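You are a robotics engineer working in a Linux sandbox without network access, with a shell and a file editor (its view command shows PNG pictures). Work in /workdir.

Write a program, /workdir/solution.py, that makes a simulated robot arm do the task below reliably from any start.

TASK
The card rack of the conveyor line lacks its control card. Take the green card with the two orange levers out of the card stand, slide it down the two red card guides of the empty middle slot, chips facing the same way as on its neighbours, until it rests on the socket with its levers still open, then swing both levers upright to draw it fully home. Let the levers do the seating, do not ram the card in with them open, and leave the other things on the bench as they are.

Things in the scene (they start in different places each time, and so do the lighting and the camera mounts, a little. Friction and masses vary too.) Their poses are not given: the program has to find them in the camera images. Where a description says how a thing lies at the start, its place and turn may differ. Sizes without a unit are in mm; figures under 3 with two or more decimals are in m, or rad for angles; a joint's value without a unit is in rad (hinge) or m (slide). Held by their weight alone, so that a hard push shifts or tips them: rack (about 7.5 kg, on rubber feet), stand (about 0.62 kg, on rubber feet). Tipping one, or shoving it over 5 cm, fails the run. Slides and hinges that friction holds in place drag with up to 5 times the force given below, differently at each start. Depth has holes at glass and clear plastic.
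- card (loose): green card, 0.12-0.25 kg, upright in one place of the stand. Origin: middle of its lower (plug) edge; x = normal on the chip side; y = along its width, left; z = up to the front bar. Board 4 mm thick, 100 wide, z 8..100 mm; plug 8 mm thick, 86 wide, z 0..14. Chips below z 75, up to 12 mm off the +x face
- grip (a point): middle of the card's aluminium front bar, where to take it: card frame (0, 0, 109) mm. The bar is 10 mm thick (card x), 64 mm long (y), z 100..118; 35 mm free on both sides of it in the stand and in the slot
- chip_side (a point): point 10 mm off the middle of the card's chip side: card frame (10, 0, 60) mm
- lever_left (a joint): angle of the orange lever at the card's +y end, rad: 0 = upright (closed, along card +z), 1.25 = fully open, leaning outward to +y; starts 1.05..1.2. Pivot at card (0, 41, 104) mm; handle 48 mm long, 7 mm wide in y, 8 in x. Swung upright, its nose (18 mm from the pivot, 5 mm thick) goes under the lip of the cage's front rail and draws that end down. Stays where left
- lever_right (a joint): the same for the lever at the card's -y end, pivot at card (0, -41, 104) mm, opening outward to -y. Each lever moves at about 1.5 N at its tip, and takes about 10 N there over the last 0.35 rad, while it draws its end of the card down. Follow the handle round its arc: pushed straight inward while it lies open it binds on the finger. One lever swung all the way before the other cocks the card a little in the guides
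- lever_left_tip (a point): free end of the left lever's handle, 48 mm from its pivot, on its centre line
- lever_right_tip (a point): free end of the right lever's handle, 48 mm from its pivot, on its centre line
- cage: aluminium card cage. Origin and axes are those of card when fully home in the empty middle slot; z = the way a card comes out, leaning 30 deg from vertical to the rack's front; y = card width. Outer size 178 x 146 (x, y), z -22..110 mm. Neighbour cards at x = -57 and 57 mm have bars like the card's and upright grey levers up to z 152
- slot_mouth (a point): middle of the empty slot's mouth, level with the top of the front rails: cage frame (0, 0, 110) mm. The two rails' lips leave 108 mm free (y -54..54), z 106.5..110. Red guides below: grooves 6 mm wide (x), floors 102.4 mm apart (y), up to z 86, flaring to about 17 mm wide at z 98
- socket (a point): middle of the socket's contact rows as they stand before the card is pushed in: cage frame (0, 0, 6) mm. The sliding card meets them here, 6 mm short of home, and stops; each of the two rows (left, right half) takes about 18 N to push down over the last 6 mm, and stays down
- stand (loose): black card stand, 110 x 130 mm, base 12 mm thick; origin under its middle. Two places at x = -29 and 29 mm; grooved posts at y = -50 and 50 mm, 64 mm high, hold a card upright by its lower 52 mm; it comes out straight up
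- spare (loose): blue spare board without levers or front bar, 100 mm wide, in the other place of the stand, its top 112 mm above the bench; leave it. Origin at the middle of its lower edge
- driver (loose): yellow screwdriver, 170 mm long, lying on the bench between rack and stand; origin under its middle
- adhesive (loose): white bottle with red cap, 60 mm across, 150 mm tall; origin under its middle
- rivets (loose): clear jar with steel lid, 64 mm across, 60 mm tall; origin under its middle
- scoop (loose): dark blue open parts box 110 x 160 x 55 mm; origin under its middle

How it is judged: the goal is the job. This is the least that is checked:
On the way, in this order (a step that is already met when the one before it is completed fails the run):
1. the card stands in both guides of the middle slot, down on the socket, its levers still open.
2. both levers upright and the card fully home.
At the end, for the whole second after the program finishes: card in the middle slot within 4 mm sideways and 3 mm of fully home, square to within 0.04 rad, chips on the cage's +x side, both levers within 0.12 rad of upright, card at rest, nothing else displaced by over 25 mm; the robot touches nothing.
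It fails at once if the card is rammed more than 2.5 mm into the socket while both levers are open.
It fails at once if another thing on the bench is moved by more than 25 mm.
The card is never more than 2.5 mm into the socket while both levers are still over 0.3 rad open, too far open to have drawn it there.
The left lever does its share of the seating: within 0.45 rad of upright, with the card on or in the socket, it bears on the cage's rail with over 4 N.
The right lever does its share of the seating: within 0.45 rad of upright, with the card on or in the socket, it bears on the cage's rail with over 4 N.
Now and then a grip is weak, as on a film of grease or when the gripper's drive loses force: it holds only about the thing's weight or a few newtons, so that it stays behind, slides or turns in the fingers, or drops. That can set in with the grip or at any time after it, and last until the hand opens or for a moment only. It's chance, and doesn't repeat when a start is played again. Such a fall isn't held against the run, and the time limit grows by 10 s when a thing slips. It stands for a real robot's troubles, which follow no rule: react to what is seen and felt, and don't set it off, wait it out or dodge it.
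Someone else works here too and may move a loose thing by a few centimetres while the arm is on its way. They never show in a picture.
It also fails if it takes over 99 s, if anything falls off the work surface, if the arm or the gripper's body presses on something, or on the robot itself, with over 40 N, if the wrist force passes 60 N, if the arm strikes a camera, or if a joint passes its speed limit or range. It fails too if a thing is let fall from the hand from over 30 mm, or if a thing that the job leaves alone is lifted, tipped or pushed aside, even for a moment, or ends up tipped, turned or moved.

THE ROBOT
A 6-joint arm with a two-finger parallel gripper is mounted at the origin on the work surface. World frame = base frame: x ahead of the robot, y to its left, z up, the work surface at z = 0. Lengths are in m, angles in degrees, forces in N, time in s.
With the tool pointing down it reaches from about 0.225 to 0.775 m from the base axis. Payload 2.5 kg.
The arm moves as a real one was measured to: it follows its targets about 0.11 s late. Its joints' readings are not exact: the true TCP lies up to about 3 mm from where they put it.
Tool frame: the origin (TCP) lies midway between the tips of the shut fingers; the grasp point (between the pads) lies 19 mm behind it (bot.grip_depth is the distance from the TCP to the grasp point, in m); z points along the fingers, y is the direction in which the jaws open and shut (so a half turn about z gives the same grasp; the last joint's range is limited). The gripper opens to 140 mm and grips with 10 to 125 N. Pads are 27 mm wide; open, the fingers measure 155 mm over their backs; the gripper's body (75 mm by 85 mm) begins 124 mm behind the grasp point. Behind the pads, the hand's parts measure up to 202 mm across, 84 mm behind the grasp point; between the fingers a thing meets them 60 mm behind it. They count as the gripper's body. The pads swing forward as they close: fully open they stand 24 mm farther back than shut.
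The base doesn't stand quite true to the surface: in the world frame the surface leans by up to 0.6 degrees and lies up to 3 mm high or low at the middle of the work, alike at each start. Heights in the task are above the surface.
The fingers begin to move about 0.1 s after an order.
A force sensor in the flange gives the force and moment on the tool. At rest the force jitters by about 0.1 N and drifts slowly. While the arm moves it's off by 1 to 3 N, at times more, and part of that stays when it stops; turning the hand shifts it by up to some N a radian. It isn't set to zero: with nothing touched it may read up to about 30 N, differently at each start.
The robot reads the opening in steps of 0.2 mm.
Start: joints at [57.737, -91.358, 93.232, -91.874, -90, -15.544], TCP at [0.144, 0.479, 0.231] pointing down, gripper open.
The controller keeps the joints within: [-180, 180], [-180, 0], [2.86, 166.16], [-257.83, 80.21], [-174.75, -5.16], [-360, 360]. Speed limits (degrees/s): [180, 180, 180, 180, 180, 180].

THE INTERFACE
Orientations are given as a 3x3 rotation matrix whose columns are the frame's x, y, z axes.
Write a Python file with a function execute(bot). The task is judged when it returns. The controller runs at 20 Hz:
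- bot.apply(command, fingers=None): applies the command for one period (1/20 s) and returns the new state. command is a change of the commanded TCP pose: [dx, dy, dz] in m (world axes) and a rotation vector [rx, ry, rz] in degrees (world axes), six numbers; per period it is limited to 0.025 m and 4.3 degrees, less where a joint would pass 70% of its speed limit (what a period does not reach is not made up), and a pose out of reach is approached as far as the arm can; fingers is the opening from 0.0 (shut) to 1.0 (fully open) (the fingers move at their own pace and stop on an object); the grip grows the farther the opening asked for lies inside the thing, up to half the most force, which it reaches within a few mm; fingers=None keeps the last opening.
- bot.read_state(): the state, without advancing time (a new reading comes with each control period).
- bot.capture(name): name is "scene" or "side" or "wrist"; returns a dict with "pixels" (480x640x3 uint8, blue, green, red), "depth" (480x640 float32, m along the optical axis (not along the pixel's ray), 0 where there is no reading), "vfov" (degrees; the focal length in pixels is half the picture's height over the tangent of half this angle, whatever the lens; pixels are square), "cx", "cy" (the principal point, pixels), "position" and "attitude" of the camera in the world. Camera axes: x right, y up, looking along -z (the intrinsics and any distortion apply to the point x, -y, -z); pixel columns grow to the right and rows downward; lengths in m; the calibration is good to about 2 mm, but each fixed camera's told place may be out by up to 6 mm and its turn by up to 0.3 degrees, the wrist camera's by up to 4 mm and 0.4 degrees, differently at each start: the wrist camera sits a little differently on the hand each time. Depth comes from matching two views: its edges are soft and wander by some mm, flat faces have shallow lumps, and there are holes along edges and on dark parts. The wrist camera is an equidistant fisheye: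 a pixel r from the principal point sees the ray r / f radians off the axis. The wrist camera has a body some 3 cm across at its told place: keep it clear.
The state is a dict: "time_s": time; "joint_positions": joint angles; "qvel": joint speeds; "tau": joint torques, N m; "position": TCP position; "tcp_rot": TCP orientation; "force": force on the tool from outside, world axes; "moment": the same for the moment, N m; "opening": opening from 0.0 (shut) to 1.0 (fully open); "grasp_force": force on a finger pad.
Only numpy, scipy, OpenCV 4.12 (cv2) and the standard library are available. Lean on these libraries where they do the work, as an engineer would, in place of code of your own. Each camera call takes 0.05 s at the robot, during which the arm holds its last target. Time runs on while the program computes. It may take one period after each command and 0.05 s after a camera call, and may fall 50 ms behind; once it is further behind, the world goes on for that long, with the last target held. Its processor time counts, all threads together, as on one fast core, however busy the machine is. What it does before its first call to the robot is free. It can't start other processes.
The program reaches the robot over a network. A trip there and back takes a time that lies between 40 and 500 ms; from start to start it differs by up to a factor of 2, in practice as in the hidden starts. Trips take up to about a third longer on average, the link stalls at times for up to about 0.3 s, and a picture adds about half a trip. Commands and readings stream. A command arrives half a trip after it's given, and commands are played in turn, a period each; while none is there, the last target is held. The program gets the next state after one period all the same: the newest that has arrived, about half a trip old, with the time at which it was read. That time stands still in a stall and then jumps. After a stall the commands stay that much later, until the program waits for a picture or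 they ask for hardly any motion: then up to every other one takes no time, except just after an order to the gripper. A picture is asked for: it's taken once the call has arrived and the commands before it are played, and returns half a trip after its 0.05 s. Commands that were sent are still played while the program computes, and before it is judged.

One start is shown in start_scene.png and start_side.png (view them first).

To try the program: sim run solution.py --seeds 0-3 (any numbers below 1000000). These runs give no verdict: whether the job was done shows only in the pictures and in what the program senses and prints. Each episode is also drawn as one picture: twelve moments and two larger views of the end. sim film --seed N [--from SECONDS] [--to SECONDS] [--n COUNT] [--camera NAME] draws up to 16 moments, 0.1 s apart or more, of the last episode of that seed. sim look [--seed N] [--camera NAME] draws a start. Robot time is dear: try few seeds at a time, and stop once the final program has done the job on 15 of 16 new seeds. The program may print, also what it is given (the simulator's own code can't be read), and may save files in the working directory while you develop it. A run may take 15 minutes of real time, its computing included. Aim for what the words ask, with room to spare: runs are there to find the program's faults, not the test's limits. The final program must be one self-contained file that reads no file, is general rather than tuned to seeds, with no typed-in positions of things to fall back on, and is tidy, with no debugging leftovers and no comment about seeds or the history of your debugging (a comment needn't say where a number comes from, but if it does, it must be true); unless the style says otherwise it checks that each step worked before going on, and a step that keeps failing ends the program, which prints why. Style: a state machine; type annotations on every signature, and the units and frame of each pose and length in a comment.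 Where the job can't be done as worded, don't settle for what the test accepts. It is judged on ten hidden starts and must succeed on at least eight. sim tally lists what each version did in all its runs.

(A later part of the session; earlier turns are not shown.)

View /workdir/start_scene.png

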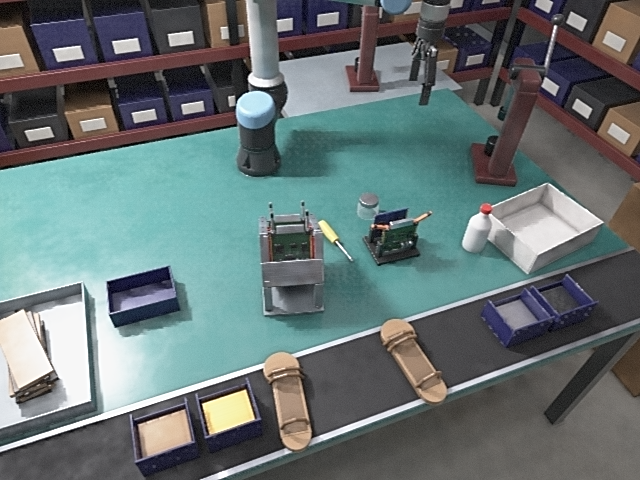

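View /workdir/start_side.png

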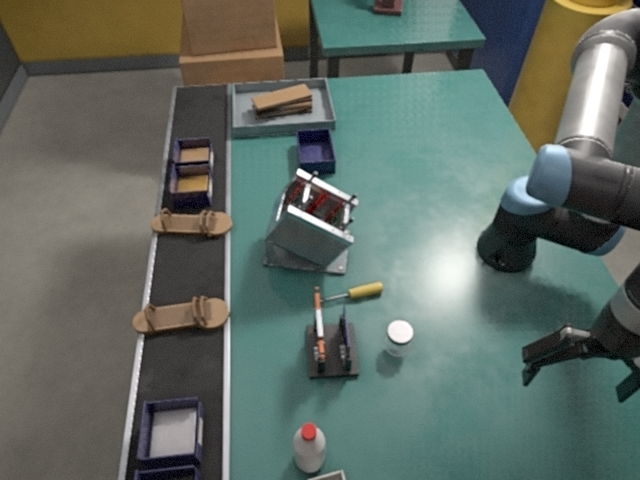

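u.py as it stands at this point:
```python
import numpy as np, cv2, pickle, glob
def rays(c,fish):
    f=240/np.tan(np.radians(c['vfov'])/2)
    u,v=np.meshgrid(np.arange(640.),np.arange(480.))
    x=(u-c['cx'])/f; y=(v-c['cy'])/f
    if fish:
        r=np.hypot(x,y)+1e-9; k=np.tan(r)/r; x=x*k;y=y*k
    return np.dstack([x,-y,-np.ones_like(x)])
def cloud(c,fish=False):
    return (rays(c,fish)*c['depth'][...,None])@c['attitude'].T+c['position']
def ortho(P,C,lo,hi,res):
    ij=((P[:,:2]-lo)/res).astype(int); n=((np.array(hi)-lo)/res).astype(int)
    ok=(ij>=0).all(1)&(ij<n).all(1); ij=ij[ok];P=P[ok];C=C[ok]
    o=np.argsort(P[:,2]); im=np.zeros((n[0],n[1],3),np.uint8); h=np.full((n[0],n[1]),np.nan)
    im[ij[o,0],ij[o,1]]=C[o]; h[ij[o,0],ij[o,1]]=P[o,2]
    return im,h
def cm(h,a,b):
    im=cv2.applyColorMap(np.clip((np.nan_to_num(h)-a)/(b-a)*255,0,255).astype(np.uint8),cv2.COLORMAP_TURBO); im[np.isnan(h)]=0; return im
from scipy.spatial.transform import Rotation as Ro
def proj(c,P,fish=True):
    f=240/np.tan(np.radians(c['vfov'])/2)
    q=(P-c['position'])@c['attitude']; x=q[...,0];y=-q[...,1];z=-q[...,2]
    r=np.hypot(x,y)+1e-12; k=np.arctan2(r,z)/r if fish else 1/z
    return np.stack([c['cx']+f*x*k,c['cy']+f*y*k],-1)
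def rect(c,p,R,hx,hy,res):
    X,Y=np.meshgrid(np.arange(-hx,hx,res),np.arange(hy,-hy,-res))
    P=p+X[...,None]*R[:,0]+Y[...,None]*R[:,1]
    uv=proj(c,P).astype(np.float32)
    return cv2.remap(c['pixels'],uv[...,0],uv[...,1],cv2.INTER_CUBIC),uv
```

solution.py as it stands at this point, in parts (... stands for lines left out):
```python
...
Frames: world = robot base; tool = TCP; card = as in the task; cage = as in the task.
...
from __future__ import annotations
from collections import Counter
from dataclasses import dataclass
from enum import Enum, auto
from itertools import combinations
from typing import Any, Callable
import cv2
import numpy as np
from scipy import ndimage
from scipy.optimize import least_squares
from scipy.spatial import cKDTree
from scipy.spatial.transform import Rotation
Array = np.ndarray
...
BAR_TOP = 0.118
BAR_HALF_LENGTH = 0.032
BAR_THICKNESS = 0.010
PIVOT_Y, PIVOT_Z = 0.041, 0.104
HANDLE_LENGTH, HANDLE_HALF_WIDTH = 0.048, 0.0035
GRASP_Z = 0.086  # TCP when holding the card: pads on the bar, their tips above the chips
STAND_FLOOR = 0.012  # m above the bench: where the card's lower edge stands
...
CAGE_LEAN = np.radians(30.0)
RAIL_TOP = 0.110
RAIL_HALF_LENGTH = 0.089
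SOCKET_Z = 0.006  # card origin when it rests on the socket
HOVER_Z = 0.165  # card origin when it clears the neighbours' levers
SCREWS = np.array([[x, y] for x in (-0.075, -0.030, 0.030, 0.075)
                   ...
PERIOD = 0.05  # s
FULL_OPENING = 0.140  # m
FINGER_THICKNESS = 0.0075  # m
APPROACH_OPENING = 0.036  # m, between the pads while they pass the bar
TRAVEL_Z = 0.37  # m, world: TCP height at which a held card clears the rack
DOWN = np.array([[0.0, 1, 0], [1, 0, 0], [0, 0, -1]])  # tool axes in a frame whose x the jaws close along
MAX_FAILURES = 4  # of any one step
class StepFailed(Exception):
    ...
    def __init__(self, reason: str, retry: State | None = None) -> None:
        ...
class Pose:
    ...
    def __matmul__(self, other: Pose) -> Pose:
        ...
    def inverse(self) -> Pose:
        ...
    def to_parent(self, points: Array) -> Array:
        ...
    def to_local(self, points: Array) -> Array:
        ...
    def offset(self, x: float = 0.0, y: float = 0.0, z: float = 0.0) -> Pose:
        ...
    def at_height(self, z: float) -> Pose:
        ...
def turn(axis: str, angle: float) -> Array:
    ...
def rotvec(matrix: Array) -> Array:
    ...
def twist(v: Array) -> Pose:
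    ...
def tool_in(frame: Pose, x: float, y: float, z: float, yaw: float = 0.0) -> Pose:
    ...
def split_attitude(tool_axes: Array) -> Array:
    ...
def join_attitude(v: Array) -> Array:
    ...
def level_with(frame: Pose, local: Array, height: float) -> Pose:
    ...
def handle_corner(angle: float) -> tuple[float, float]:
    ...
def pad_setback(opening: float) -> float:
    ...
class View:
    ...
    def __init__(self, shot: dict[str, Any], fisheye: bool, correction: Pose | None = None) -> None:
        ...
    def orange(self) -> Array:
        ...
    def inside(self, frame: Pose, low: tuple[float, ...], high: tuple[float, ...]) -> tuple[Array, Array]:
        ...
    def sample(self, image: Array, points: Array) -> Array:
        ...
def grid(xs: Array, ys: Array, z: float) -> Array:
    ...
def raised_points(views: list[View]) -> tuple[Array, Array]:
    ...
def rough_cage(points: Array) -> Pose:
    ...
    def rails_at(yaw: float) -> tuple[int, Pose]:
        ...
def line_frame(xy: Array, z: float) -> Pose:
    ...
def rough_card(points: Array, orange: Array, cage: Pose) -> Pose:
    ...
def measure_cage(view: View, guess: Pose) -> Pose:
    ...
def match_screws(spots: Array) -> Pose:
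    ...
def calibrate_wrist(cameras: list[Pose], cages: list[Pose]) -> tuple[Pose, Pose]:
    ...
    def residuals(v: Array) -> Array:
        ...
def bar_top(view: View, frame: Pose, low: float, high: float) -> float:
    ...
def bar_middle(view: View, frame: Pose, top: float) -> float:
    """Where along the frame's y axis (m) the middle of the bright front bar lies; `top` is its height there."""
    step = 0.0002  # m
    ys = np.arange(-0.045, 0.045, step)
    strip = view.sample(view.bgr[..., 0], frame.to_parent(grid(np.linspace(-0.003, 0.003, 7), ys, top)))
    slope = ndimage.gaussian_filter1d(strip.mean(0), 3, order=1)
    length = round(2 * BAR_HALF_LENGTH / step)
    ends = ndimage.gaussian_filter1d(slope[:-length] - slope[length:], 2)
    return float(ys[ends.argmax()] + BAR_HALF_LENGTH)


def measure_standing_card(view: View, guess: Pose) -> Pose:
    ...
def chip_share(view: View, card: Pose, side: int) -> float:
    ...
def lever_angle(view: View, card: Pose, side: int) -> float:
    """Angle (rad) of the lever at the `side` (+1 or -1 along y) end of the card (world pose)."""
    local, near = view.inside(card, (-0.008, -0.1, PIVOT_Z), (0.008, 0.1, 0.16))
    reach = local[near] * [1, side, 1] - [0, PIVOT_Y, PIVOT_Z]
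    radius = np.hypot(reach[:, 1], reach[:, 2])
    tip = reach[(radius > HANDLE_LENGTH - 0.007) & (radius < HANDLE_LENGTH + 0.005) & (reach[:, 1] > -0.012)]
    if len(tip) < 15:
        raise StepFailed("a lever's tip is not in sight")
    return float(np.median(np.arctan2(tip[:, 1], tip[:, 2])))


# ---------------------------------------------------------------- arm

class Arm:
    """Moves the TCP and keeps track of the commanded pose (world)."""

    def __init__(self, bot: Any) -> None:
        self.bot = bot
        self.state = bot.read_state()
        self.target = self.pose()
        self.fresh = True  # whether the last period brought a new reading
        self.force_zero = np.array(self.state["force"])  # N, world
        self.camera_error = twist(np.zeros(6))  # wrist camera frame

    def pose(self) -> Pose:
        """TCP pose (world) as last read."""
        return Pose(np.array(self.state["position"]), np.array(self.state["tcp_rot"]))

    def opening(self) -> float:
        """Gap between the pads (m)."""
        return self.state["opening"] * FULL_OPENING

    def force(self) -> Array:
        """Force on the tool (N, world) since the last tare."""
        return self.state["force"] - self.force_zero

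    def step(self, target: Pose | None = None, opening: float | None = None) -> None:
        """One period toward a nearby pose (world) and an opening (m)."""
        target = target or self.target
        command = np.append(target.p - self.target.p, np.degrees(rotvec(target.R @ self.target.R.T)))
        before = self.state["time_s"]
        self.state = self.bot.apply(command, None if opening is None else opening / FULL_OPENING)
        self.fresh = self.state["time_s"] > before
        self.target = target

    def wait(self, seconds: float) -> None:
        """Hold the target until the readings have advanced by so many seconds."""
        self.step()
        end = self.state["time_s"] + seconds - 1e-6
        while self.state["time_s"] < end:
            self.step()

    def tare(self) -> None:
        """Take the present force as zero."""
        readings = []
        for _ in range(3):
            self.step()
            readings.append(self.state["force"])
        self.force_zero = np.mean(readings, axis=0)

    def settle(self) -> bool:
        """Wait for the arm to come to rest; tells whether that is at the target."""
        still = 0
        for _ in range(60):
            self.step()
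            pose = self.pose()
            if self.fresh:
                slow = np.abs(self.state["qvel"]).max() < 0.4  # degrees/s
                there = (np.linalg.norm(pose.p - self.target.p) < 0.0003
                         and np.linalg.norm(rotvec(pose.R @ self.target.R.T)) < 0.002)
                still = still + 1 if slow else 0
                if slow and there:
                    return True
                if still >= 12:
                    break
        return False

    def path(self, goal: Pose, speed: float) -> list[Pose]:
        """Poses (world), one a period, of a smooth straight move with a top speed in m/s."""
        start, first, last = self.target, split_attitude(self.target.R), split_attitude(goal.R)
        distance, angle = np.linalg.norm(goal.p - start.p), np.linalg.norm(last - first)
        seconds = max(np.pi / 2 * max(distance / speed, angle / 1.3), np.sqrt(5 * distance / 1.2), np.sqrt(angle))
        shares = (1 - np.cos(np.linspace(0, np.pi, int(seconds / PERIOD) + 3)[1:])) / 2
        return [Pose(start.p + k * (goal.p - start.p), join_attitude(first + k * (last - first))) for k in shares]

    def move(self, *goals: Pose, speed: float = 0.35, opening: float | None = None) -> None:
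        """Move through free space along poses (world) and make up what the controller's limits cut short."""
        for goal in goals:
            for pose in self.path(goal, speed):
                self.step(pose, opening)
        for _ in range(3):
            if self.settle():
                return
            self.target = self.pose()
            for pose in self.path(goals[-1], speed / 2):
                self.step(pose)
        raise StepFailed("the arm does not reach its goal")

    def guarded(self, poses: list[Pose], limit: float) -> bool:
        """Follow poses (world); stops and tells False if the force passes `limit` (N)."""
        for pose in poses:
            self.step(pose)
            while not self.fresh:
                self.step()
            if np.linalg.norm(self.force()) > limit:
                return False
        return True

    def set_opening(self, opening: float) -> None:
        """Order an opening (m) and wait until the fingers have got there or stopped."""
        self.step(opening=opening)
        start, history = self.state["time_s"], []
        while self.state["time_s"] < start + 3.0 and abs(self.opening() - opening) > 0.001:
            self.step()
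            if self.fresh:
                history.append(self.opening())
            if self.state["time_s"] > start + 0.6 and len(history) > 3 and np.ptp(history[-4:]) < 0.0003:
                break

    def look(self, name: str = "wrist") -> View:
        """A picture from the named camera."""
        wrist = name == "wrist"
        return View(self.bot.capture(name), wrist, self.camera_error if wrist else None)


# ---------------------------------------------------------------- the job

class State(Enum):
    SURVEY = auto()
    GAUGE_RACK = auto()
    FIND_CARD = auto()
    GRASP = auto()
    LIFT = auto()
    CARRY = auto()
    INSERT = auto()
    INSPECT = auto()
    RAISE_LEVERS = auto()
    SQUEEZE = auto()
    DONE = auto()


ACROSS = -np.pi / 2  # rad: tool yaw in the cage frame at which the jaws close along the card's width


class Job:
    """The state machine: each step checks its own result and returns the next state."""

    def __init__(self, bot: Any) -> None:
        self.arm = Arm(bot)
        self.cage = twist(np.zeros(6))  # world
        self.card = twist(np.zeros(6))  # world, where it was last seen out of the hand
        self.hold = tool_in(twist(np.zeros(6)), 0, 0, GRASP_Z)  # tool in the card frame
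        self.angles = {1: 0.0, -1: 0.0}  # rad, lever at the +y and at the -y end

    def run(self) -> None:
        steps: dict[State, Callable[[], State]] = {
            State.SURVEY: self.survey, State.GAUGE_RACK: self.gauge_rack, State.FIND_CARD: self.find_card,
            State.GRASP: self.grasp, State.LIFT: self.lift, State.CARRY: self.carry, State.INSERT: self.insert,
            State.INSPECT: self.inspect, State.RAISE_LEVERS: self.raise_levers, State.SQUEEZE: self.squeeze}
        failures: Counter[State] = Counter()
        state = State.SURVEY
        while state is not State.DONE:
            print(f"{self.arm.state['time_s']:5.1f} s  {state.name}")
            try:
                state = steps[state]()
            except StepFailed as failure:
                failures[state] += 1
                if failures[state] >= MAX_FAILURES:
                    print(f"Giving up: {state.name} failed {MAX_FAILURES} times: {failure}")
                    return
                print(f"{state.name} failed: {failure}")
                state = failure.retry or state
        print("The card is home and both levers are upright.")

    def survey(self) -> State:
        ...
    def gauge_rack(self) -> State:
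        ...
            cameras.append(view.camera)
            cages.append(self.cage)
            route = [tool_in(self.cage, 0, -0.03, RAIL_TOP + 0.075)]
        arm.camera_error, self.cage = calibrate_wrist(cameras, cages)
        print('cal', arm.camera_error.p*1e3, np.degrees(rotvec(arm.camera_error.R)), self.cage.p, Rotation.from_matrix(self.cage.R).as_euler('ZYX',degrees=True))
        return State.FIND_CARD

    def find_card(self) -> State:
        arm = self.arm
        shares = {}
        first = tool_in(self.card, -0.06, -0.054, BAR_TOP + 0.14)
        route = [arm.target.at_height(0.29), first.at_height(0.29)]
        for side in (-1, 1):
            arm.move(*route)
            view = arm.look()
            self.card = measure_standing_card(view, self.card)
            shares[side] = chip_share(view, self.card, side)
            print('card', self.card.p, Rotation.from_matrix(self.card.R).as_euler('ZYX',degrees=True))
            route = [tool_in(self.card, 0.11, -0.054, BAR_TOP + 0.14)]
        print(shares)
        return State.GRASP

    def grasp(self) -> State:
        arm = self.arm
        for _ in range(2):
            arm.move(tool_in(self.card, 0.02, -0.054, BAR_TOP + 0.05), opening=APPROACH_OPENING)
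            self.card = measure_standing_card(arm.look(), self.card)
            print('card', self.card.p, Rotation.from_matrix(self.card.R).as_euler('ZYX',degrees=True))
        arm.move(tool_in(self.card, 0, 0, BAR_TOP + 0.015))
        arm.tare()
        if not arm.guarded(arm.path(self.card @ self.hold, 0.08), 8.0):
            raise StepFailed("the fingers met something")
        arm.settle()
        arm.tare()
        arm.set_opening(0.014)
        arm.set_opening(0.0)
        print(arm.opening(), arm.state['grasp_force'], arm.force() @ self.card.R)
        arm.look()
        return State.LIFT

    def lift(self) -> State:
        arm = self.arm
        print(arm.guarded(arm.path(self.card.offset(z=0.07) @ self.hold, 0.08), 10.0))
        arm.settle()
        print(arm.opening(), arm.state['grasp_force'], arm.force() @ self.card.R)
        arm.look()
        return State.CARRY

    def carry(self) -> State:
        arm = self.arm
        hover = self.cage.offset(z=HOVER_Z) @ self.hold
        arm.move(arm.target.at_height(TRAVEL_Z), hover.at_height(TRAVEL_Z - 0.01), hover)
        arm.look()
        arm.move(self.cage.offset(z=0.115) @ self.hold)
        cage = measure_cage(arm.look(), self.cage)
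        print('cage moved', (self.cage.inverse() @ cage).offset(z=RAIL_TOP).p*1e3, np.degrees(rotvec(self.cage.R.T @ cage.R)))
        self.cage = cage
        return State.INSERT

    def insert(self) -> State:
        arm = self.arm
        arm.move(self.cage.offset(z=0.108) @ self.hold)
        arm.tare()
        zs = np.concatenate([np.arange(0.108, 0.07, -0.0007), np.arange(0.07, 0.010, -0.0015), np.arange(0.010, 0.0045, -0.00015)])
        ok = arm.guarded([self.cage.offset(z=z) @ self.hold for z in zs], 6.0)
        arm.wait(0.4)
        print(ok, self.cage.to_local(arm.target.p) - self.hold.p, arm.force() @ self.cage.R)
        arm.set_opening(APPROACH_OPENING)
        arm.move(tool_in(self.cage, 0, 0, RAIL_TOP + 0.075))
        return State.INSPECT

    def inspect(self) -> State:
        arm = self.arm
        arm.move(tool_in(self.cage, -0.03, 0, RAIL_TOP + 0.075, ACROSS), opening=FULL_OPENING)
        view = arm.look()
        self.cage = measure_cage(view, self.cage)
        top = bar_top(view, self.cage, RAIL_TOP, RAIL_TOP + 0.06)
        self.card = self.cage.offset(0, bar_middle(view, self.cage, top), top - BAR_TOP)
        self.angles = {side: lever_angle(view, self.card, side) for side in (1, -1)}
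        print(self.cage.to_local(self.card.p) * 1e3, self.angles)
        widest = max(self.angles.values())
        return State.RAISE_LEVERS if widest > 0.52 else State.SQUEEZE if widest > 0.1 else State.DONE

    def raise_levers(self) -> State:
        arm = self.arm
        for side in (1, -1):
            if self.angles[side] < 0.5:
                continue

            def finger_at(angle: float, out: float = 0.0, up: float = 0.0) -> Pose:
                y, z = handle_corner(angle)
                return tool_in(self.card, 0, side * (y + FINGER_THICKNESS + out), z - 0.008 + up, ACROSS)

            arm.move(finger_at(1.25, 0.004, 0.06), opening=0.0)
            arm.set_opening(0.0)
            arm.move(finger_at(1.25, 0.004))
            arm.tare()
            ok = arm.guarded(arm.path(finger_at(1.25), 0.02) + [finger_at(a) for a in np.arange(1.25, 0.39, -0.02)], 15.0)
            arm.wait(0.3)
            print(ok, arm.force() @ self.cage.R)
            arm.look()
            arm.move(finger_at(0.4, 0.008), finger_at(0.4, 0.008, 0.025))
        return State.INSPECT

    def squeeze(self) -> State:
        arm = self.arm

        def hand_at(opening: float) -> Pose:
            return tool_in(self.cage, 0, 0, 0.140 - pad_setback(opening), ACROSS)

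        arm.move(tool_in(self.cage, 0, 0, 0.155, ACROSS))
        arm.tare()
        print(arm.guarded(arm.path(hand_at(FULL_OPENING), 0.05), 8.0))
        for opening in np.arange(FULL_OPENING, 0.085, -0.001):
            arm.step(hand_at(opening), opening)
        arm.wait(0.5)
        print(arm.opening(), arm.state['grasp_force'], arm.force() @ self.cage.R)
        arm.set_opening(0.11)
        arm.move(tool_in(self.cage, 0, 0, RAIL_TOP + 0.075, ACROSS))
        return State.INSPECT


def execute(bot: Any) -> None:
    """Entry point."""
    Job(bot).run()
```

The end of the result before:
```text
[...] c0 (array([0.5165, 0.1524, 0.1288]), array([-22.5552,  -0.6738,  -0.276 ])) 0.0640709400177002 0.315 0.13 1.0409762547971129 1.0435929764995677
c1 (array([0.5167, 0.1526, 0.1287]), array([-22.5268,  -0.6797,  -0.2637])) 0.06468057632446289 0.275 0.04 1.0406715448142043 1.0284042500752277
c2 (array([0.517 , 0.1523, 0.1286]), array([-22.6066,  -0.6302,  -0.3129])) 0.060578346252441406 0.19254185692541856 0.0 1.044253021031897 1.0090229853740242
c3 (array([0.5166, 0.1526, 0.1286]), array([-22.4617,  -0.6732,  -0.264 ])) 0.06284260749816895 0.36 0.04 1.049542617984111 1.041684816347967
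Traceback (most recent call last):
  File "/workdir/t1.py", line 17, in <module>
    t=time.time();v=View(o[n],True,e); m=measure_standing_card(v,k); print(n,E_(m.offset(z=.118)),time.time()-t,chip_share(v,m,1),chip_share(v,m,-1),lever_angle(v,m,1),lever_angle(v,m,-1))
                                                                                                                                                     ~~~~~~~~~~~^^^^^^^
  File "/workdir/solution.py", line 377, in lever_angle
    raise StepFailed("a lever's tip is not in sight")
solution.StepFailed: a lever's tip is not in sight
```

```bash
cd /workdir; cat > go.sh <<'E'
cat solution.py rec.py > dev.py; sim run dev.py --seeds $1
E
sh go.sh 1
```

```text
seed 1: ran (33.92 s, 0.07 s of it while the program computed)
  peaks (forces smoothed over 0.04 s; joint_speed as a share of its limit): {'wrist_N': 42.52, 'joint_speed': 0.47}
  printed:
      0.0 s  SURVEY
      0.0 s  GAUGE_RACK
    cal [3.353 2.301 0.527] [ 0.082 -0.083  0.019] [ 0.608 -0.223  0.079] [ 16.313 -30.182  -0.96 ]
      8.3 s  FIND_CARD
    card [0.517 0.152 0.011] [-22.39   -0.66   -0.306]
    card [0.517 0.15  0.01 ] [-22.293  -0.679  -0.303]
    {-1: 0.0, 1: 0.18053777208706787}
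     12.8 s  GRASP
    card [0.518 0.152 0.01 ] [-22.43   -0.667  -0.293]
    card [0.521 0.16  0.011] [-22.429  -0.68   -0.292]
    0.007802000000000001 62.802579402923584 [ 0.139 -0.275  2.679]
     18.5 s  LIFT
    True
    0.007802000000000001 62.36062288284302 [ 0.198  0.117 -2.956]
     20.4 s  CARRY
    cage moved [  0.265   0.076 110.125] [0.025 0.038 0.037]
     25.7 s  INSERT
    False [-0.    -0.     0.097] [-2.901 16.495 41.136]
     28.7 s  INSPECT
    INSPECT failed: the card's front bar is not in sight
     31.0 s  INSPECT
    INSPECT failed: the card's front bar is not in sight
     31.6 s  INSPECT
    INSPECT failed: the card's front bar is not in sight
     31.9 s  INSPECT
    Giving up: INSPECT failed 4 times: the card's front bar is not in sight
    key 1.2705
seed 1 drawn, picture: /workdir/pics/film_6_1.png
1 run
```

```bash
cd /workdir; cat > show.py <<'E'
import sys
from u import *
o=pickle.load(open(f'd/r_{sys.argv[1]}.pk','rb'))
S=[(i,s) for i,s in enumerate(o['shots'])]
if len(sys.argv)>2: S=[S[int(i)] for i in sys.argv[2].split(',')]
else: S=S[2:]
im=[]
for i,(n,t,k,r) in S:
    a=r['pixels'].copy()
    if n=='wrist': a=a[60:400,150:500].copy()
    a=cv2.resize(a,(480,466) ,interpolation=cv2.INTER_CUBIC); cv2.putText(a,f'{i} {t:.1f}',(5,20),0,.7,(0,255,255),2); im.append(a)
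while len(im)%4: im.append(im[0]*0)
cv2.imwrite('m.png',np.vstack([np.hstack(im[i:i+4]) for i in range(0,len(im),4)]))
E
cat > lg.py <<'E'
import sys
from u import *
np.set_printoptions(precision=1,suppress=True,linewidth=160)
o=pickle.load(open(f'd/r_{sys.argv[1]}.pk','rb')); p,R=o['cage']; a,b=map(float,sys.argv[2:4]); st=int(sys.argv[4]) if len(sys.argv)>4 else 1
L=[l for l in o['log'] if a<=l[2]['time_s']<=b]; f0=L[0][2]['force']; m0=L[0][2]['moment']
for c,f,s in L[::st]: print('%.2f'%s['time_s'],(s['position']-p)@R*1e3,(s['force']-f0)@R,(s['moment']-m0)@R*10,'%.1f %.0f'%(s['opening']*140,s['grasp_force']))
E
python3 show.py 1.2705 4,5,6,7,8,9,10,11,12; python3 lg.py 1.2705 26.2 28.7
```

View /workdir/m.png

```text
26.24 [  0.   -0.4 196.7] [0. 0. 0.] [0. 0. 0.] 7.8 62
26.29 [  0.   -0.4 195.3] [-0.2 -0.3  0.2] [ 0.1 -0.  -0.1] 7.8 62
26.34 [  0.   -0.3 194.5] [0.2 0.1 0.2] [ 0.   0.  -0.1] 7.8 62
26.39 [  0.1  -0.3 194.2] [-0.3 -0.1  0.5] [ 0.1  0.  -0.1] 7.8 62
26.43 [  0.1  -0.4 194.1] [-0.5 -0.6  0.5] [-0.  -0.  -0.1] 7.8 62
26.48 [  0.1  -0.4 194.1] [-0.1 -0.3  0.8] [-0.  -0.  -0.1] 7.8 62
26.54 [  0.1  -0.4 194.1] [-0.4 -0.1  0.4] [-0.   0.1 -0.1] 7.8 62
26.59 [  0.1  -0.4 194.1] [-0.4 -0.1  0.8] [ 0.1  0.  -0.1] 7.8 62
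26.64 [  0.1  -0.4 194.1] [-0.4 -0.3  0.7] [ 0.1  0.  -0.1] 7.8 62
26.69 [  0.1  -0.4 194.1] [-0.4 -0.1  1.1] [ 0.  -0.  -0.1] 7.8 62
26.73 [  0.1  -0.4 194.1] [-0.4 -0.3  0.7] [-0.   0.  -0.2] 7.8 62
26.77 [  0.1  -0.4 194.1] [-0.4 -0.3  0.8] [ 0.   0.1 -0.1] 7.8 62
26.80 [  0.1  -0.4 194. ] [-0.6 -0.5  1.2] [ 0.2  0.  -0.1] 7.8 62
26.80 [  0.1  -0.4 194. ] [-0.6 -0.5  1.2] [ 0.2  0.  -0.1] 7.8 62
26.80 [  0.1  -0.4 194. ] [-0.6 -0.5  1.2] [ 0.2  0.  -0.1] 7.8 62
26.99 [  0.1  -0.4 192.3] [-0.6  0.3  0.2] [0.1 0.1 0. ] 7.8 62
27.03 [  0.1  -0.3 192.1] [-0.7  0.3  0.6] [ 0.1  0.  -0. ] 7.8 62
27.09 [  0.1  -0.4 191.7] [-0.6  0.   0.6] [-0.1  0.   0. ] 7.8 62
27.14 [  0.1  -0.4 191.2] [-0.8 -0.4  0.4] [ 0.  -0.1 -0. ] 7.8 62
27.19 [  0.1  -0.4 190.8] [-0.6 -0.2  0.7] [ 0.   0.1 -0. ] 7.8 62
27.24 [  0.1  -0.4 190.4] [-0.5  0.   0.8] [0.  0.1 0. ] 7.8 62
27.29 [  0.1  -0.4 189.9] [-0.7 -0.   0.3] [ 0.  0. -0.] 7.8 62
27.34 [  0.1  -0.4 189.2] [-0.3 -0.   0.7] [ 0.1  0.1 -0.1] 7.8 62
27.39 [  0.1  -0.4 188.5] [-0.8  0.5  0.6] [0. 0. 0.] 7.8 62
27.44 [  0.1  -0.4 187.9] [-0.9  1.4  5. ] [ 1.2  0.6 -0. ] 7.8 63
27.48 [  0.3  -0.5 187.5] [-1.   1.3  9.1] [ 2.1  1.3 -0.2] 7.8 63
27.54 [  0.5  -0.8 187. ] [-0.8  2.8 14.8] [ 4.1  2.4 -0.4] 7.8 64
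27.59 [  0.7  -0.9 186.7] [-1.9  7.1 23.9] [17.6  5.2 -0.7] 7.8 65
27.64 [  0.9  -0.9 186.3] [-2.4 11.  31.1] [28.7  8.  -1.3] 7.8 66
27.68 [  1.   -0.8 186.1] [-2.7 12.9 36.4] [35.8  9.8 -1.5] 7.8 66
27.74 [  1.3  -0.8 185.8] [-3.1 15.5 41.6] [42.5 12.1 -1.9] 7.8 67
27.79 [  1.3  -0.8 185.7] [-3.  16.  41.8] [43.7 12.9 -2. ] 7.8 67
27.83 [  1.4  -0.8 185.7] [-3.2 16.1 41.7] [43.8 13.1 -2. ] 7.8 67
27.89 [  1.4  -0.8 185.7] [-3.3 16.3 42. ] [44.  13.2 -2. ] 7.8 67
27.93 [  1.4  -0.8 185.7] [-3.1 16.1 42. ] [44.2 13.2 -2. ] 7.8 67
27.99 [  1.4  -0.8 185.7] [-3.2 16.3 41.9] [44.1 13.3 -2. ] 7.8 67
28.03 [  1.4  -0.8 185.7] [-3.2 16.  41.9] [44.1 13.3 -2.1] 7.8 67
28.09 [  1.4  -0.8 185.7] [-3.4 16.2 42. ] [44.1 13.3 -2.1] 7.8 67
28.14 [  1.4  -0.8 185.7] [-3.3 15.8 41.8] [44.1 13.3 -2. ] 7.8 67
28.19 [  1.4  -0.8 185.7] [-3.1 16.4 41.8] [44.2 13.2 -2. ] 7.8 67
28.24 [  1.1  -0.7 185.1] [ 0.2 -0.2  2.1] [-0.  -2.2 -0. ] 15.8 0
28.29 [  0.5  -0.4 184.1] [ 0.7 -0.3  2.2] [ 2.3 -0.3 -0. ] 28.1 1
28.34 [  0.2  -0.4 183.8] [ 0.4 -0.4  2. ] [ 0.3 -1.9  0.1] 35.7 0
28.35 [  0.2  -0.4 183.8] [ 0.4 -0.1  2.2] [ 0.5 -1.8 -0. ] 35.9 0
28.43 [  0.2  -0.4 183.7] [-0.7 -0.3  2.3] [ 0.2 -2.2 -0. ] 36.0 0
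28.49 [  0.3  -0.4 183.7] [ 0.7 -0.6  2.8] [-0.7 -2.   0.1] 36.0 0
28.52 [  0.3  -0.5 183.8] [ 0.3 -0.3  2.4] [-0.  -2.9 -0. ] 36.0 0
28.59 [  0.2  -0.4 184.2] [ 0.3 -0.5  2.2] [-0.3 -2.3  0. ] 36.0 0
28.64 [  0.2  -0.4 184.6] [ 0.1 -0.8  1.8] [-0.1 -2.2  0.1] 36.0 0
28.69 [  0.3  -0.4 184.9] [-0.1 -0.3  1.9] [-0.1 -2.2  0.1] 36.0 0
```

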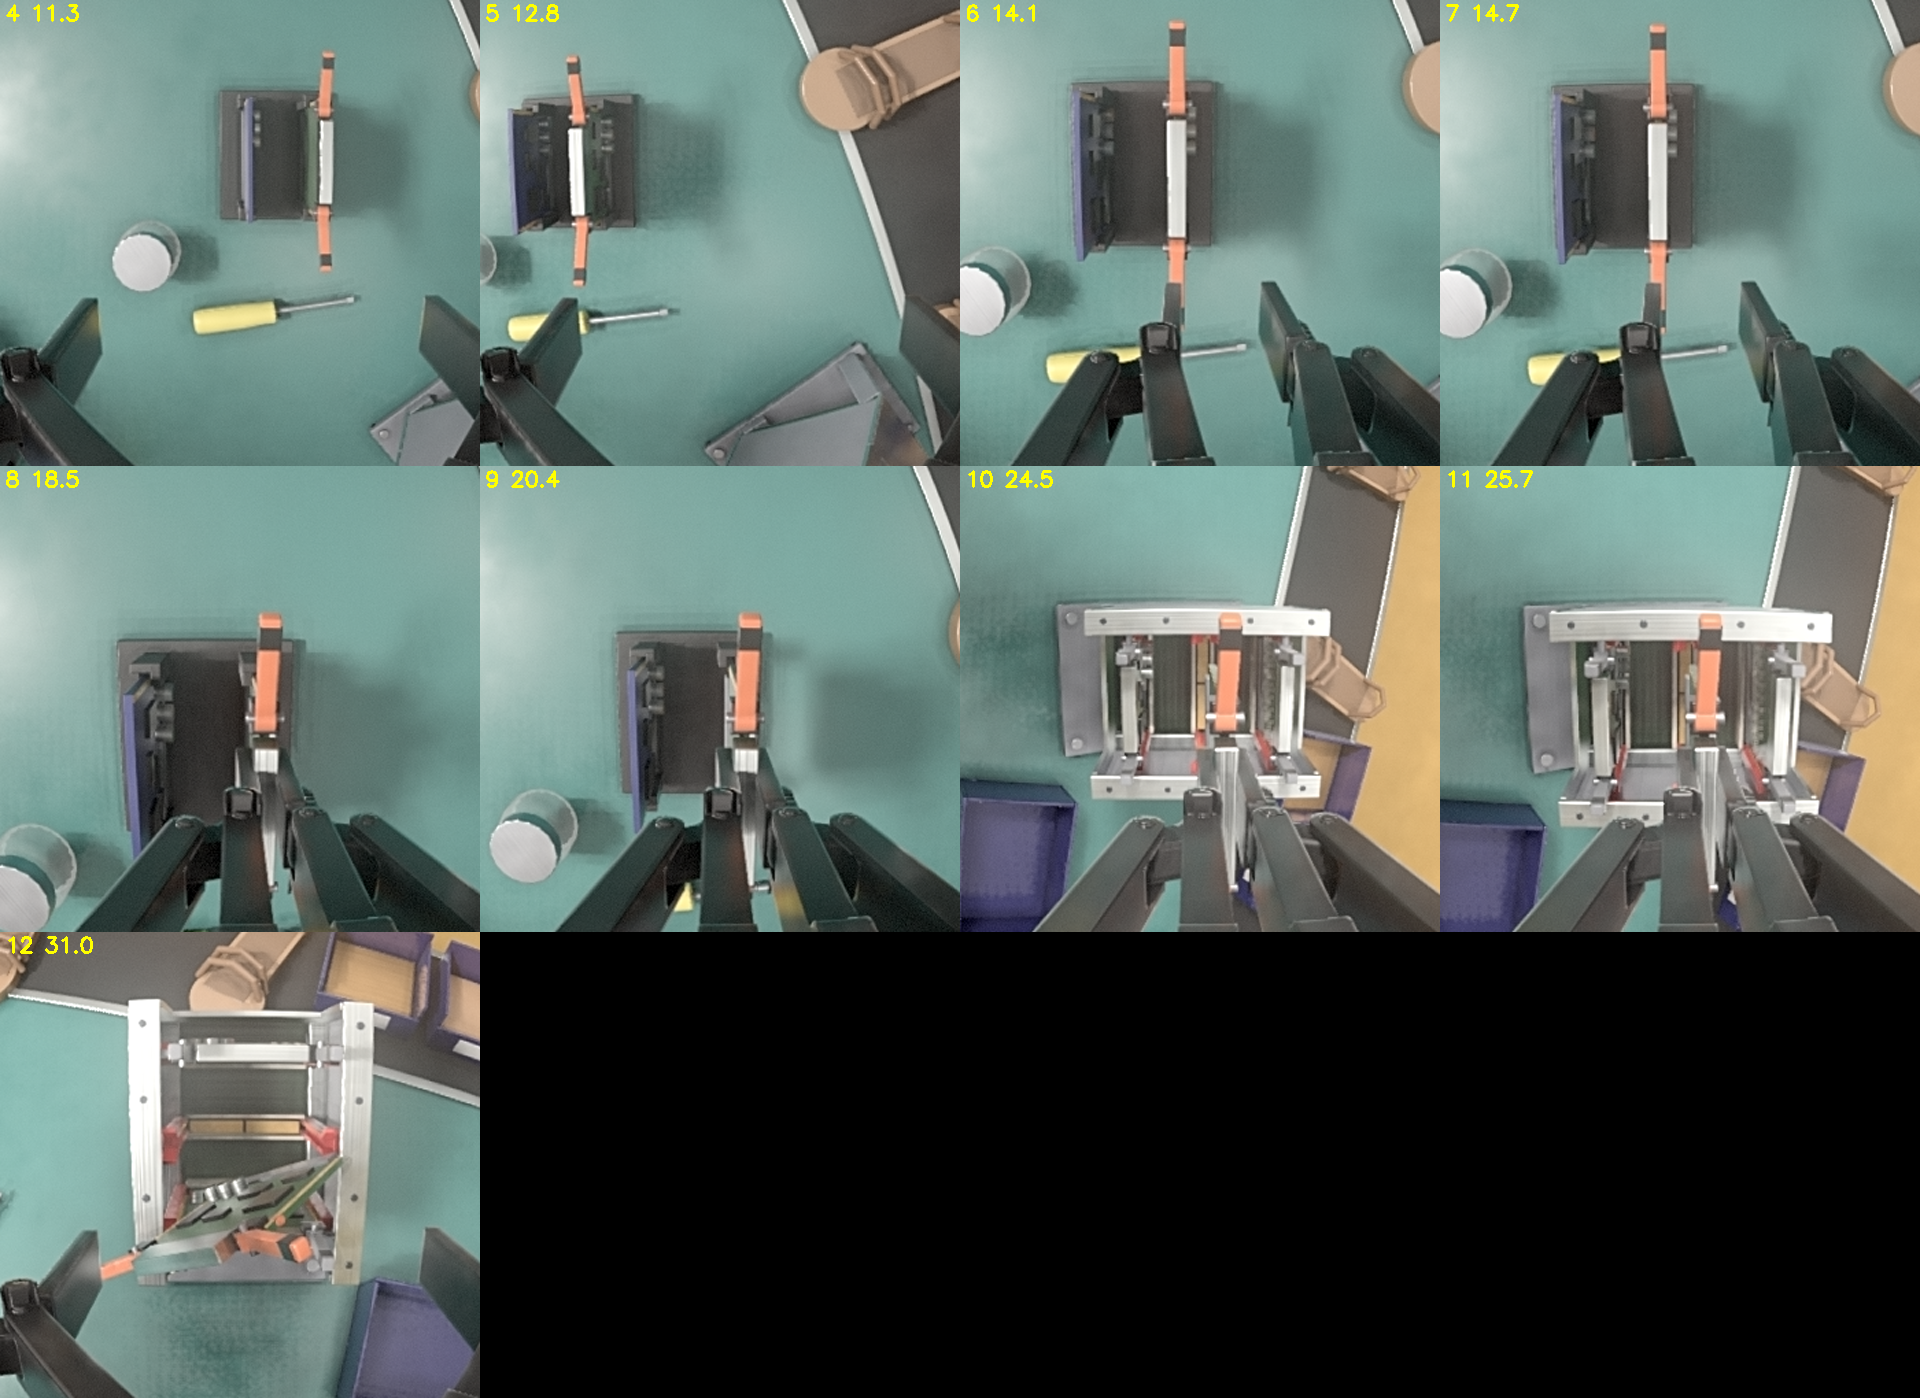

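```bash
cd /workdir; cat > t2.py <<'E'
from solution import *
import pickle,u
o=pickle.load(open('d/r_1.2705.pk','rb')); e=Pose(*o['err'])
k=Pose(np.array([.5172,.152,.0105]),Rotation.from_euler('ZYX',[-22.43,-.67,-.29],degrees=True).as_matrix())
ims=[];hs=[]
for i in (4,5,6,7,8,9,10):
    v=View(o['shots'][i][3],True,e)
    if i>7:
        s=o['log'][o['shots'][i][2]-1][2]; k=Pose(s['position'],s['tcp_rot'])@tool_in(twist(np.zeros(6)),0,0,GRASP_Z).inverse()
    W=k.to_parent(grid(np.arange(-.025,.025,.0002),np.arange(-.1,.1,.0002),.118))
    ims.append(v.sample(v.bgr,W).clip(0,255).astype(np.uint8).transpose(1,0,2)[::-1])
    if i in(6,9):
        h=np.where(v.valid,k.to_local(v.points)[...,2],np.nan); ims.append(u.cm(v.sample(h,W),.095,.135).transpose(1,0,2)[::-1]); 
cv2.imwrite('m.png',np.hstack(ims)[:, :2250])
E
python3 t2.py
```

View /workdir/m.png

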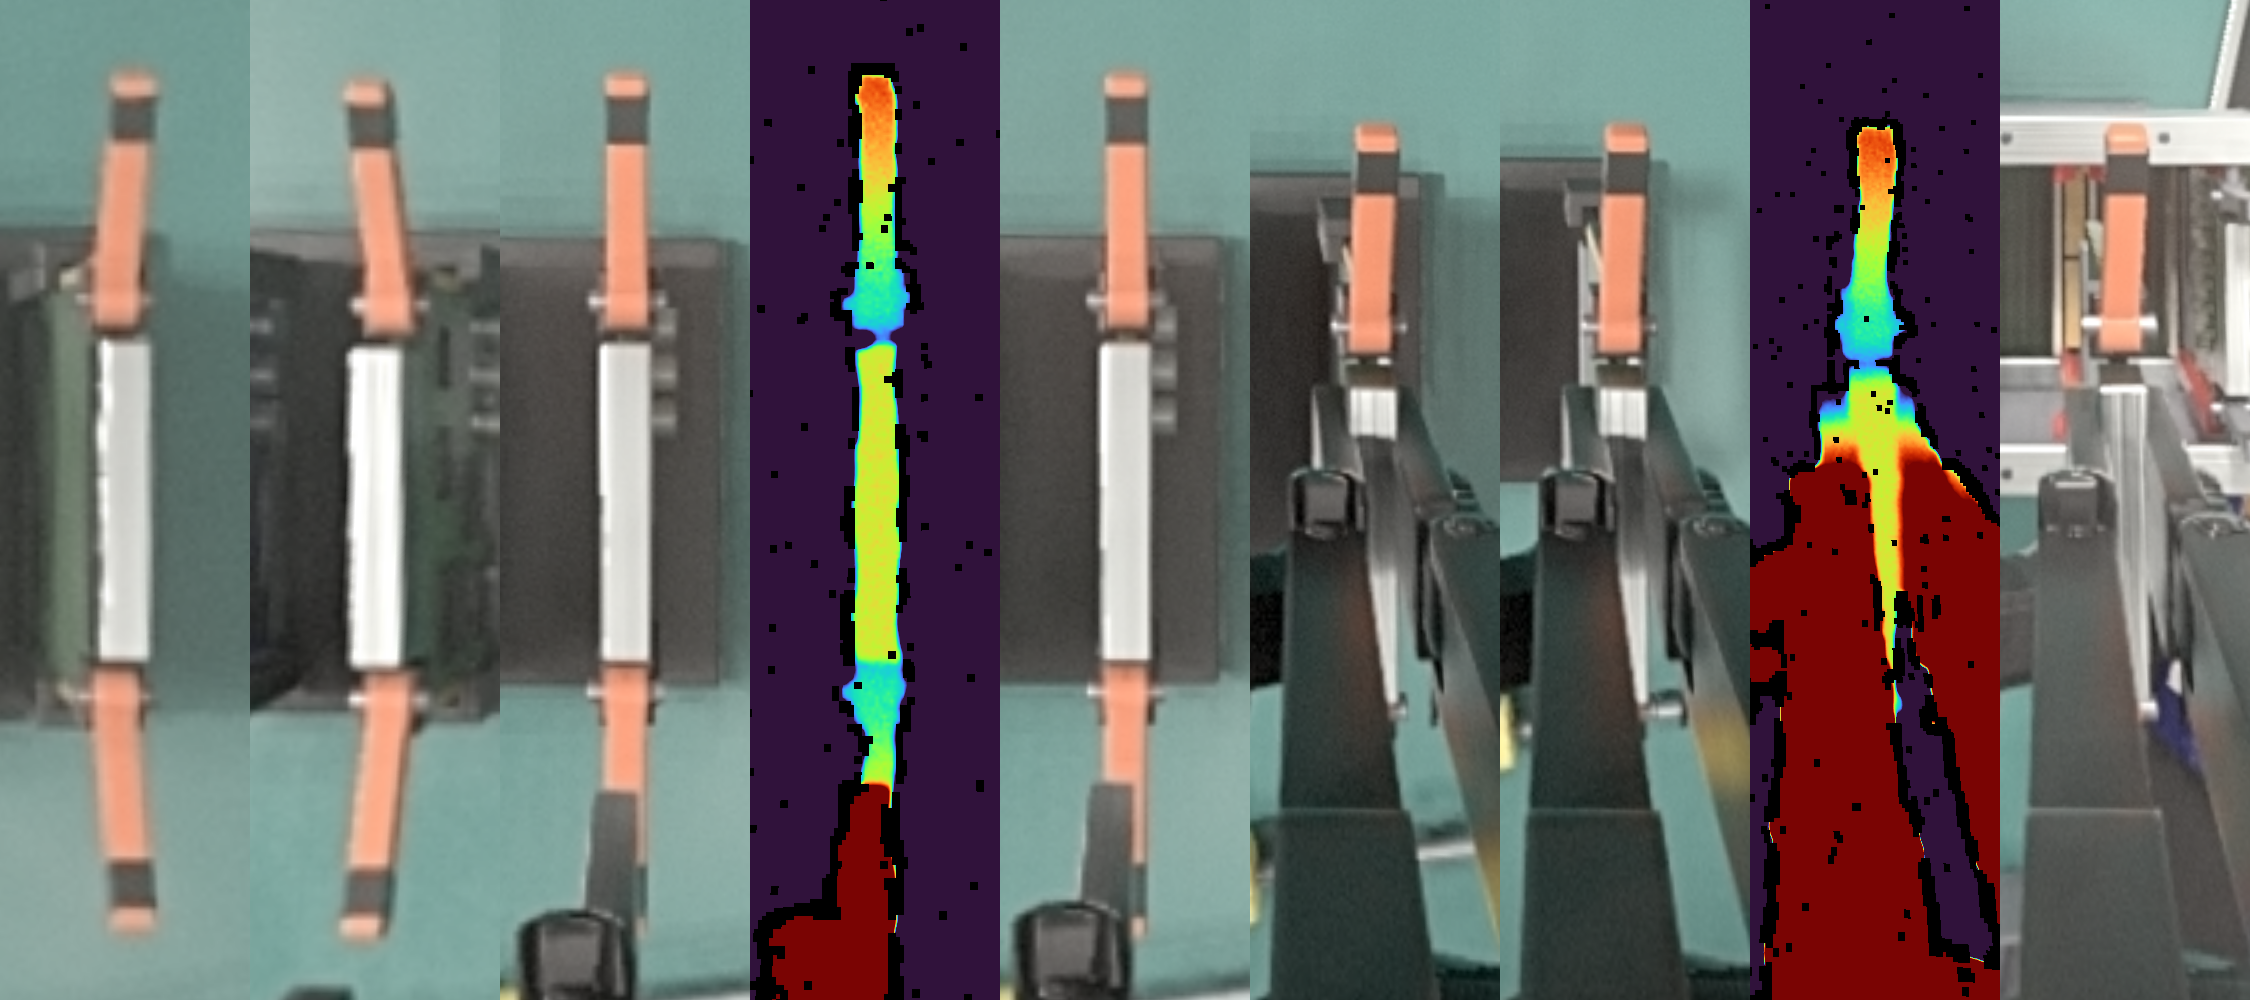

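```bash
cd /workdir; cat > p1.py <<'E'
s=open('solution.py').read()
def rep(a,b):
    global s
    assert s.count(a)==1,a
    s=s.replace(a,b)
rep("""    ys = np.arange(-0.045, 0.045, step)
""","""    ys = np.arange(-0.055, 0.055, step)
""")
rep("""    ends = ndimage.gaussian_filter1d(slope[:-length] - slope[length:], 2)
    return float(ys[ends.argmax()] + BAR_HALF_LENGTH)
""","""    rise, fall = np.maximum(slope[:-length], 0), np.maximum(-slope[length:], 0)
    ends = ndimage.gaussian_filter1d(np.sqrt(rise * fall), 2)
    if ends.max() < 1.0:
        raise StepFailed("the ends of the card's front bar are not in sight")
    return float(ys[ends.argmax()] + BAR_HALF_LENGTH)
""")
rep("""# ---------------------------------------------------------------- arm
""",'''def near_lever(view: View, card: Pose) -> tuple[Array, float]:
    """Centroid (m) and slope (rad) of the orange parts of the +y lever in the card frame `card` (world)."""
    local, near = view.inside(card, (-0.012, 0.015, 0.065), (0.012, 0.125, 0.18))
    lever = local[near & view.orange()]
    if len(lever) < 150:
        raise StepFailed("the card is not between the fingers")
    along = np.linalg.eigh(np.cov(lever[:, 1:].T))[1][:, 1]
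    return lever.mean(0), float(np.arctan(along[1] / along[0]))


def measure_held_card(view: View, guess: Pose, lever: tuple[Array, float]) -> Pose:
    """Pose (world) of a card that may have slid or turned between the pads.

    `lever` is what near_lever gave for the true card frame. The lever places the card;
    the top of the front bar, seen between the fingers, refines its turn.
    """
    centroid, slope = near_lever(view, guess)
    local, slab = view.inside(guess, (-0.002, -0.05, 0.06), (0.002, 0.06, 0.16))
    angle = slope - lever[1]

    def card_at(tilt: float) -> Pose:
        axes = turn("x", tilt)
        return Pose((centroid - axes @ lever[0]) * [0, 1, 1], axes)

    for _ in range(3):
        seen = card_at(angle).to_local(local[slab])
        bar = seen[(seen[:, 1] > -0.02) & (seen[:, 1] < 0.027) & (np.abs(seen[:, 2] - BAR_TOP) < 0.005)]
        if len(bar) < 30:
            break
        angle += np.median((bar[:, 2] - BAR_TOP) / (bar[:, 1] - lever[0][1]))
    return guess @ card_at(angle)


# ---------------------------------------------------------------- arm
''')
a=s.index("    def find_card(self)"); b=s.index("    def inspect(self)")
s=s[:a]+'''    def find_card(self) -> State:
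        """Look at both faces of the card to tell its chip side."""
        arm = self.arm
        shares = {}
        route = [arm.target.at_height(0.29), tool_in(self.card, -0.07, -0.054, 0).at_height(0.29)]
        for side in (-1, 1):
            arm.move(*route, opening=FULL_OPENING)
            view = arm.look()
            self.card = measure_standing_card(view, self.card)
            shares[side] = chip_share(view, self.card, side)
            route = [tool_in(self.card, 0.11, -0.054, BAR_TOP + 0.14)]
        print('shares', shares)
        if abs(shares[1] - shares[-1]) < 0.04:
            raise StepFailed("cannot tell the card's chip side", State.SURVEY)
        if shares[-1] > shares[1]:
            self.card = self.card @ Pose(np.zeros(3), turn("z", np.pi))
        return State.GRASP

    def grasp(self) -> State:
        """Measure the card from straight above, lower the fingers round its bar and close them."""
        arm = self.arm
        for _ in range(3):
            arm.move(tool_in(self.card, 0.02, -0.054, BAR_TOP + 0.05), opening=0.09)
            view, guess = arm.look(), self.card
            self.card = measure_standing_card(view, guess)
            print('card', self.card.p, Rotation.from_matrix(self.card.R).as_euler('ZYX',degrees=True))
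            if np.linalg.norm(self.card.p - guess.p) < 0.005:
                break
        expected = near_lever(view, self.card)[0]
        self.hold = NOMINAL_HOLD
        above = tool_in(self.card, 0, 0, BAR_TOP + 0.012)
        arm.move(above, opening=APPROACH_OPENING)
        try:
            self.check_in_place(expected)
            arm.tare()
            if not arm.guarded(arm.path(self.card @ self.hold, 0.06), 7.0):
                raise StepFailed("the fingers met something on their way down")
            arm.settle()
            self.check_in_place(expected)
            arm.tare()
            arm.set_opening(BAR_THICKNESS + 0.005)
            arm.set_opening(0.0)
            print(arm.opening(), arm.state['grasp_force'], arm.force() @ self.card.R)
            if abs(arm.opening() - BAR_THICKNESS) > 0.004:
                raise StepFailed("the fingers did not close on the bar")
        except StepFailed:
            self.let_go()
            raise
        return State.LIFT

    def check_in_place(self, expected: Array) -> None:
        """Make sure that the near lever's centroid is still at `expected` (m, card frame)."""
        self.lever = near_lever(self.arm.look(), self.card)
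        print('lever', (self.lever[0] - expected) * 1e3)
        if np.linalg.norm(self.lever[0] - expected) > 0.004:
            raise StepFailed("the card has been moved")

    def let_go(self) -> None:
        """Open the fingers and draw them back clear of the card."""
        self.arm.set_opening(APPROACH_OPENING)
        self.arm.move(self.arm.target.offset(z=-0.075), speed=0.2)

    def update_hold(self, view: View) -> float:
        """Measure the card in the hand; gives how far (m) its lower edge or its bar has moved there."""
        tool = self.arm.pose()
        before = tool @ self.hold.inverse()
        card = measure_held_card(view, before, self.lever)
        self.hold = card.inverse() @ tool
        print('hold', self.hold.p * 1e3, np.degrees(rotvec(self.hold.R @ DOWN)), self.arm.opening(), self.arm.state['grasp_force'])
        ends = np.array([[0, 0, 0], [0, 0, BAR_TOP]])
        return float(np.linalg.norm(card.to_parent(ends) - before.to_parent(ends), axis=1).max())

    def lift(self) -> State:
        """Draw the card up its stand and check that it comes along before it leaves the grooves."""
        arm = self.arm
        try:
            if not arm.guarded(arm.path(self.card.offset(z=0.022) @ self.hold, 0.06), 9.0):
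                raise StepFailed("the card sticks in its stand")
            arm.settle()
            if self.update_hold(arm.look()) > 0.002:
                raise StepFailed("the card slipped in the fingers")
        except StepFailed as failure:
            arm.guarded(arm.path(self.card @ NOMINAL_HOLD, 0.015), 6.0)
            self.let_go()
            raise StepFailed(str(failure), State.GRASP) from failure
        return State.CARRY

    def carry(self) -> State:
        arm = self.arm
        hover = self.cage.offset(z=HOVER_Z) @ self.hold
        arm.move(self.card.offset(z=0.08) @ self.hold, speed=0.15)
        self.update_hold(arm.look())
        arm.move(arm.target.at_height(TRAVEL_Z), hover.at_height(TRAVEL_Z - 0.01), hover)
        return State.ALIGN

    def align(self) -> State:
        """Bring the card just above the slot's mouth, measuring both the cage and the card in the hand."""
        arm = self.arm
        for _ in range(5):
            view = arm.look()
            self.update_hold(view)
            cage = measure_cage(view, self.cage)
            print('cage moved', (self.cage.inverse() @ cage).offset(z=RAIL_TOP).p*1e3, np.degrees(rotvec(self.cage.R.T @ cage.R)))
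            self.cage = cage
            goal = self.cage.offset(z=MOUTH_Z) @ self.hold
            near = np.linalg.norm(goal.p - arm.target.p) < 0.0015
            arm.move(goal, speed=0.12)
            if near:
                return State.INSERT
        raise StepFailed("the card keeps shifting")

    def insert(self) -> State:
        arm = self.arm
        arm.tare()
        zs = np.concatenate([np.arange(MOUTH_Z, 0.072, -0.0005), np.arange(0.072, 0.012, -0.0012), np.arange(0.012, 0.0045, -0.00015)])
        ok = arm.guarded([self.cage.offset(z=z) @ self.hold for z in zs], 6.0)
        arm.wait(0.4)
        depth = self.cage.to_local((arm.target @ self.hold.inverse()).p)
        print(ok, depth*1e3, arm.force() @ self.cage.R)
        if depth[2] > 0.009:
            arm.move(self.cage.offset(z=MOUTH_Z) @ self.hold, speed=0.05)
            raise StepFailed("blocked", State.ALIGN)
        self.let_go()
        return State.INSPECT

'''+s[b:]
rep("    CARRY = auto()\n","    CARRY = auto()\n    ALIGN = auto()\n")
rep("State.CARRY: self.carry, State.INSERT","State.CARRY: self.carry, State.ALIGN: self.align,\n            State.INSERT")
rep("HOVER_Z = ","MOUTH_Z = 0.112  # card origin just before it enters the cage\nHOVER_Z = ")
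rep("self.hold = tool_in(twist(np.zeros(6)), 0, 0, GRASP_Z)  # tool in the card frame","self.hold = NOMINAL_HOLD  # tool in the card frame\n        self.lever = (np.zeros(3), 0.0)  # near_lever of the card as it was grasped")
rep("ACROSS = -np","NOMINAL_HOLD = Pose(np.array([0, 0, GRASP_Z]), DOWN)  # tool in the card frame\nACROSS = -np")
open('solution.py','w').write(s)
E
python3 p1.py; sh go.sh 1
```

```text
seed 1: ran (64.03 s, 0.1 s of it while the program computed)
  peaks (forces smoothed over 0.04 s; joint_speed as a share of its limit): {'wrist_N': 20.23, 'joint_speed': 0.48}
  printed:
      0.0 s  SURVEY
      0.0 s  GAUGE_RACK
    cal [3.353 2.301 0.527] [ 0.082 -0.083  0.019] [ 0.608 -0.223  0.079] [ 16.313 -30.182  -0.96 ]
      8.3 s  FIND_CARD
    shares {-1: 0.0, 1: 0.1865671641791045}
     12.8 s  GRASP
    card [0.517 0.151 0.011] [-22.506  -0.667  -0.284]
    lever [0.223 1.307 0.334]
    lever [0.439 2.125 0.78 ]
    0.007802000000000001 63.30036163330078 [0.479 0.133 2.287]
     18.6 s  LIFT
    hold [-0.    -0.51  86.229] [-0.668 -0.     0.   ] 0.007802000000000001 62.81796455383301
     19.6 s  CARRY
    hold [-0.    -0.49  86.218] [-0.552 -0.    -0.   ] 0.007802000000000001 62.83599257469177
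     24.8 s  ALIGN
    hold [-0.    -0.272 86.271] [-0.377  0.    -0.   ] 0.007802000000000001 62.83630013465881
    cage moved [  0.072   0.063 110.219] [ 0.02  -0.034  0.005]
    hold [-0.    -0.321 86.088] [-0.008  0.    -0.   ] 0.007802000000000001 62.843806743621826
    cage moved [  0.178  -0.065 109.898] [-0.032 -0.058  0.054]
     26.8 s  INSERT
    False [-0.    0.    4.95] [-1.941  5.205 15.718]
     37.7 s  INSPECT
    [ 0.    -0.     5.751] {1: 1.045636710403103, -1: 1.0127038148033103}
     40.3 s  RAISE_LEVERS
    False [0.792 7.762 6.766]
    True [-0.467 -5.372  4.235]
     53.3 s  INSPECT
    [ 0.  -0.4  5.7] {1: 0.4929357480816824, -1: 0.47802910738958826}
     54.3 s  SQUEEZE
    True
    0.085822 26.990986168384552 [ 0.642 -4.483 -6.334]
     61.6 s  INSPECT
    [ 0.    -0.2    0.414] {1: 0.004070764035672072, -1: 0.00033011869424905084}
    The card is home and both levers are upright.
    key 1.2705
seed 1 drawn, picture: /workdir/pics/film_7_1.png
1 run
```

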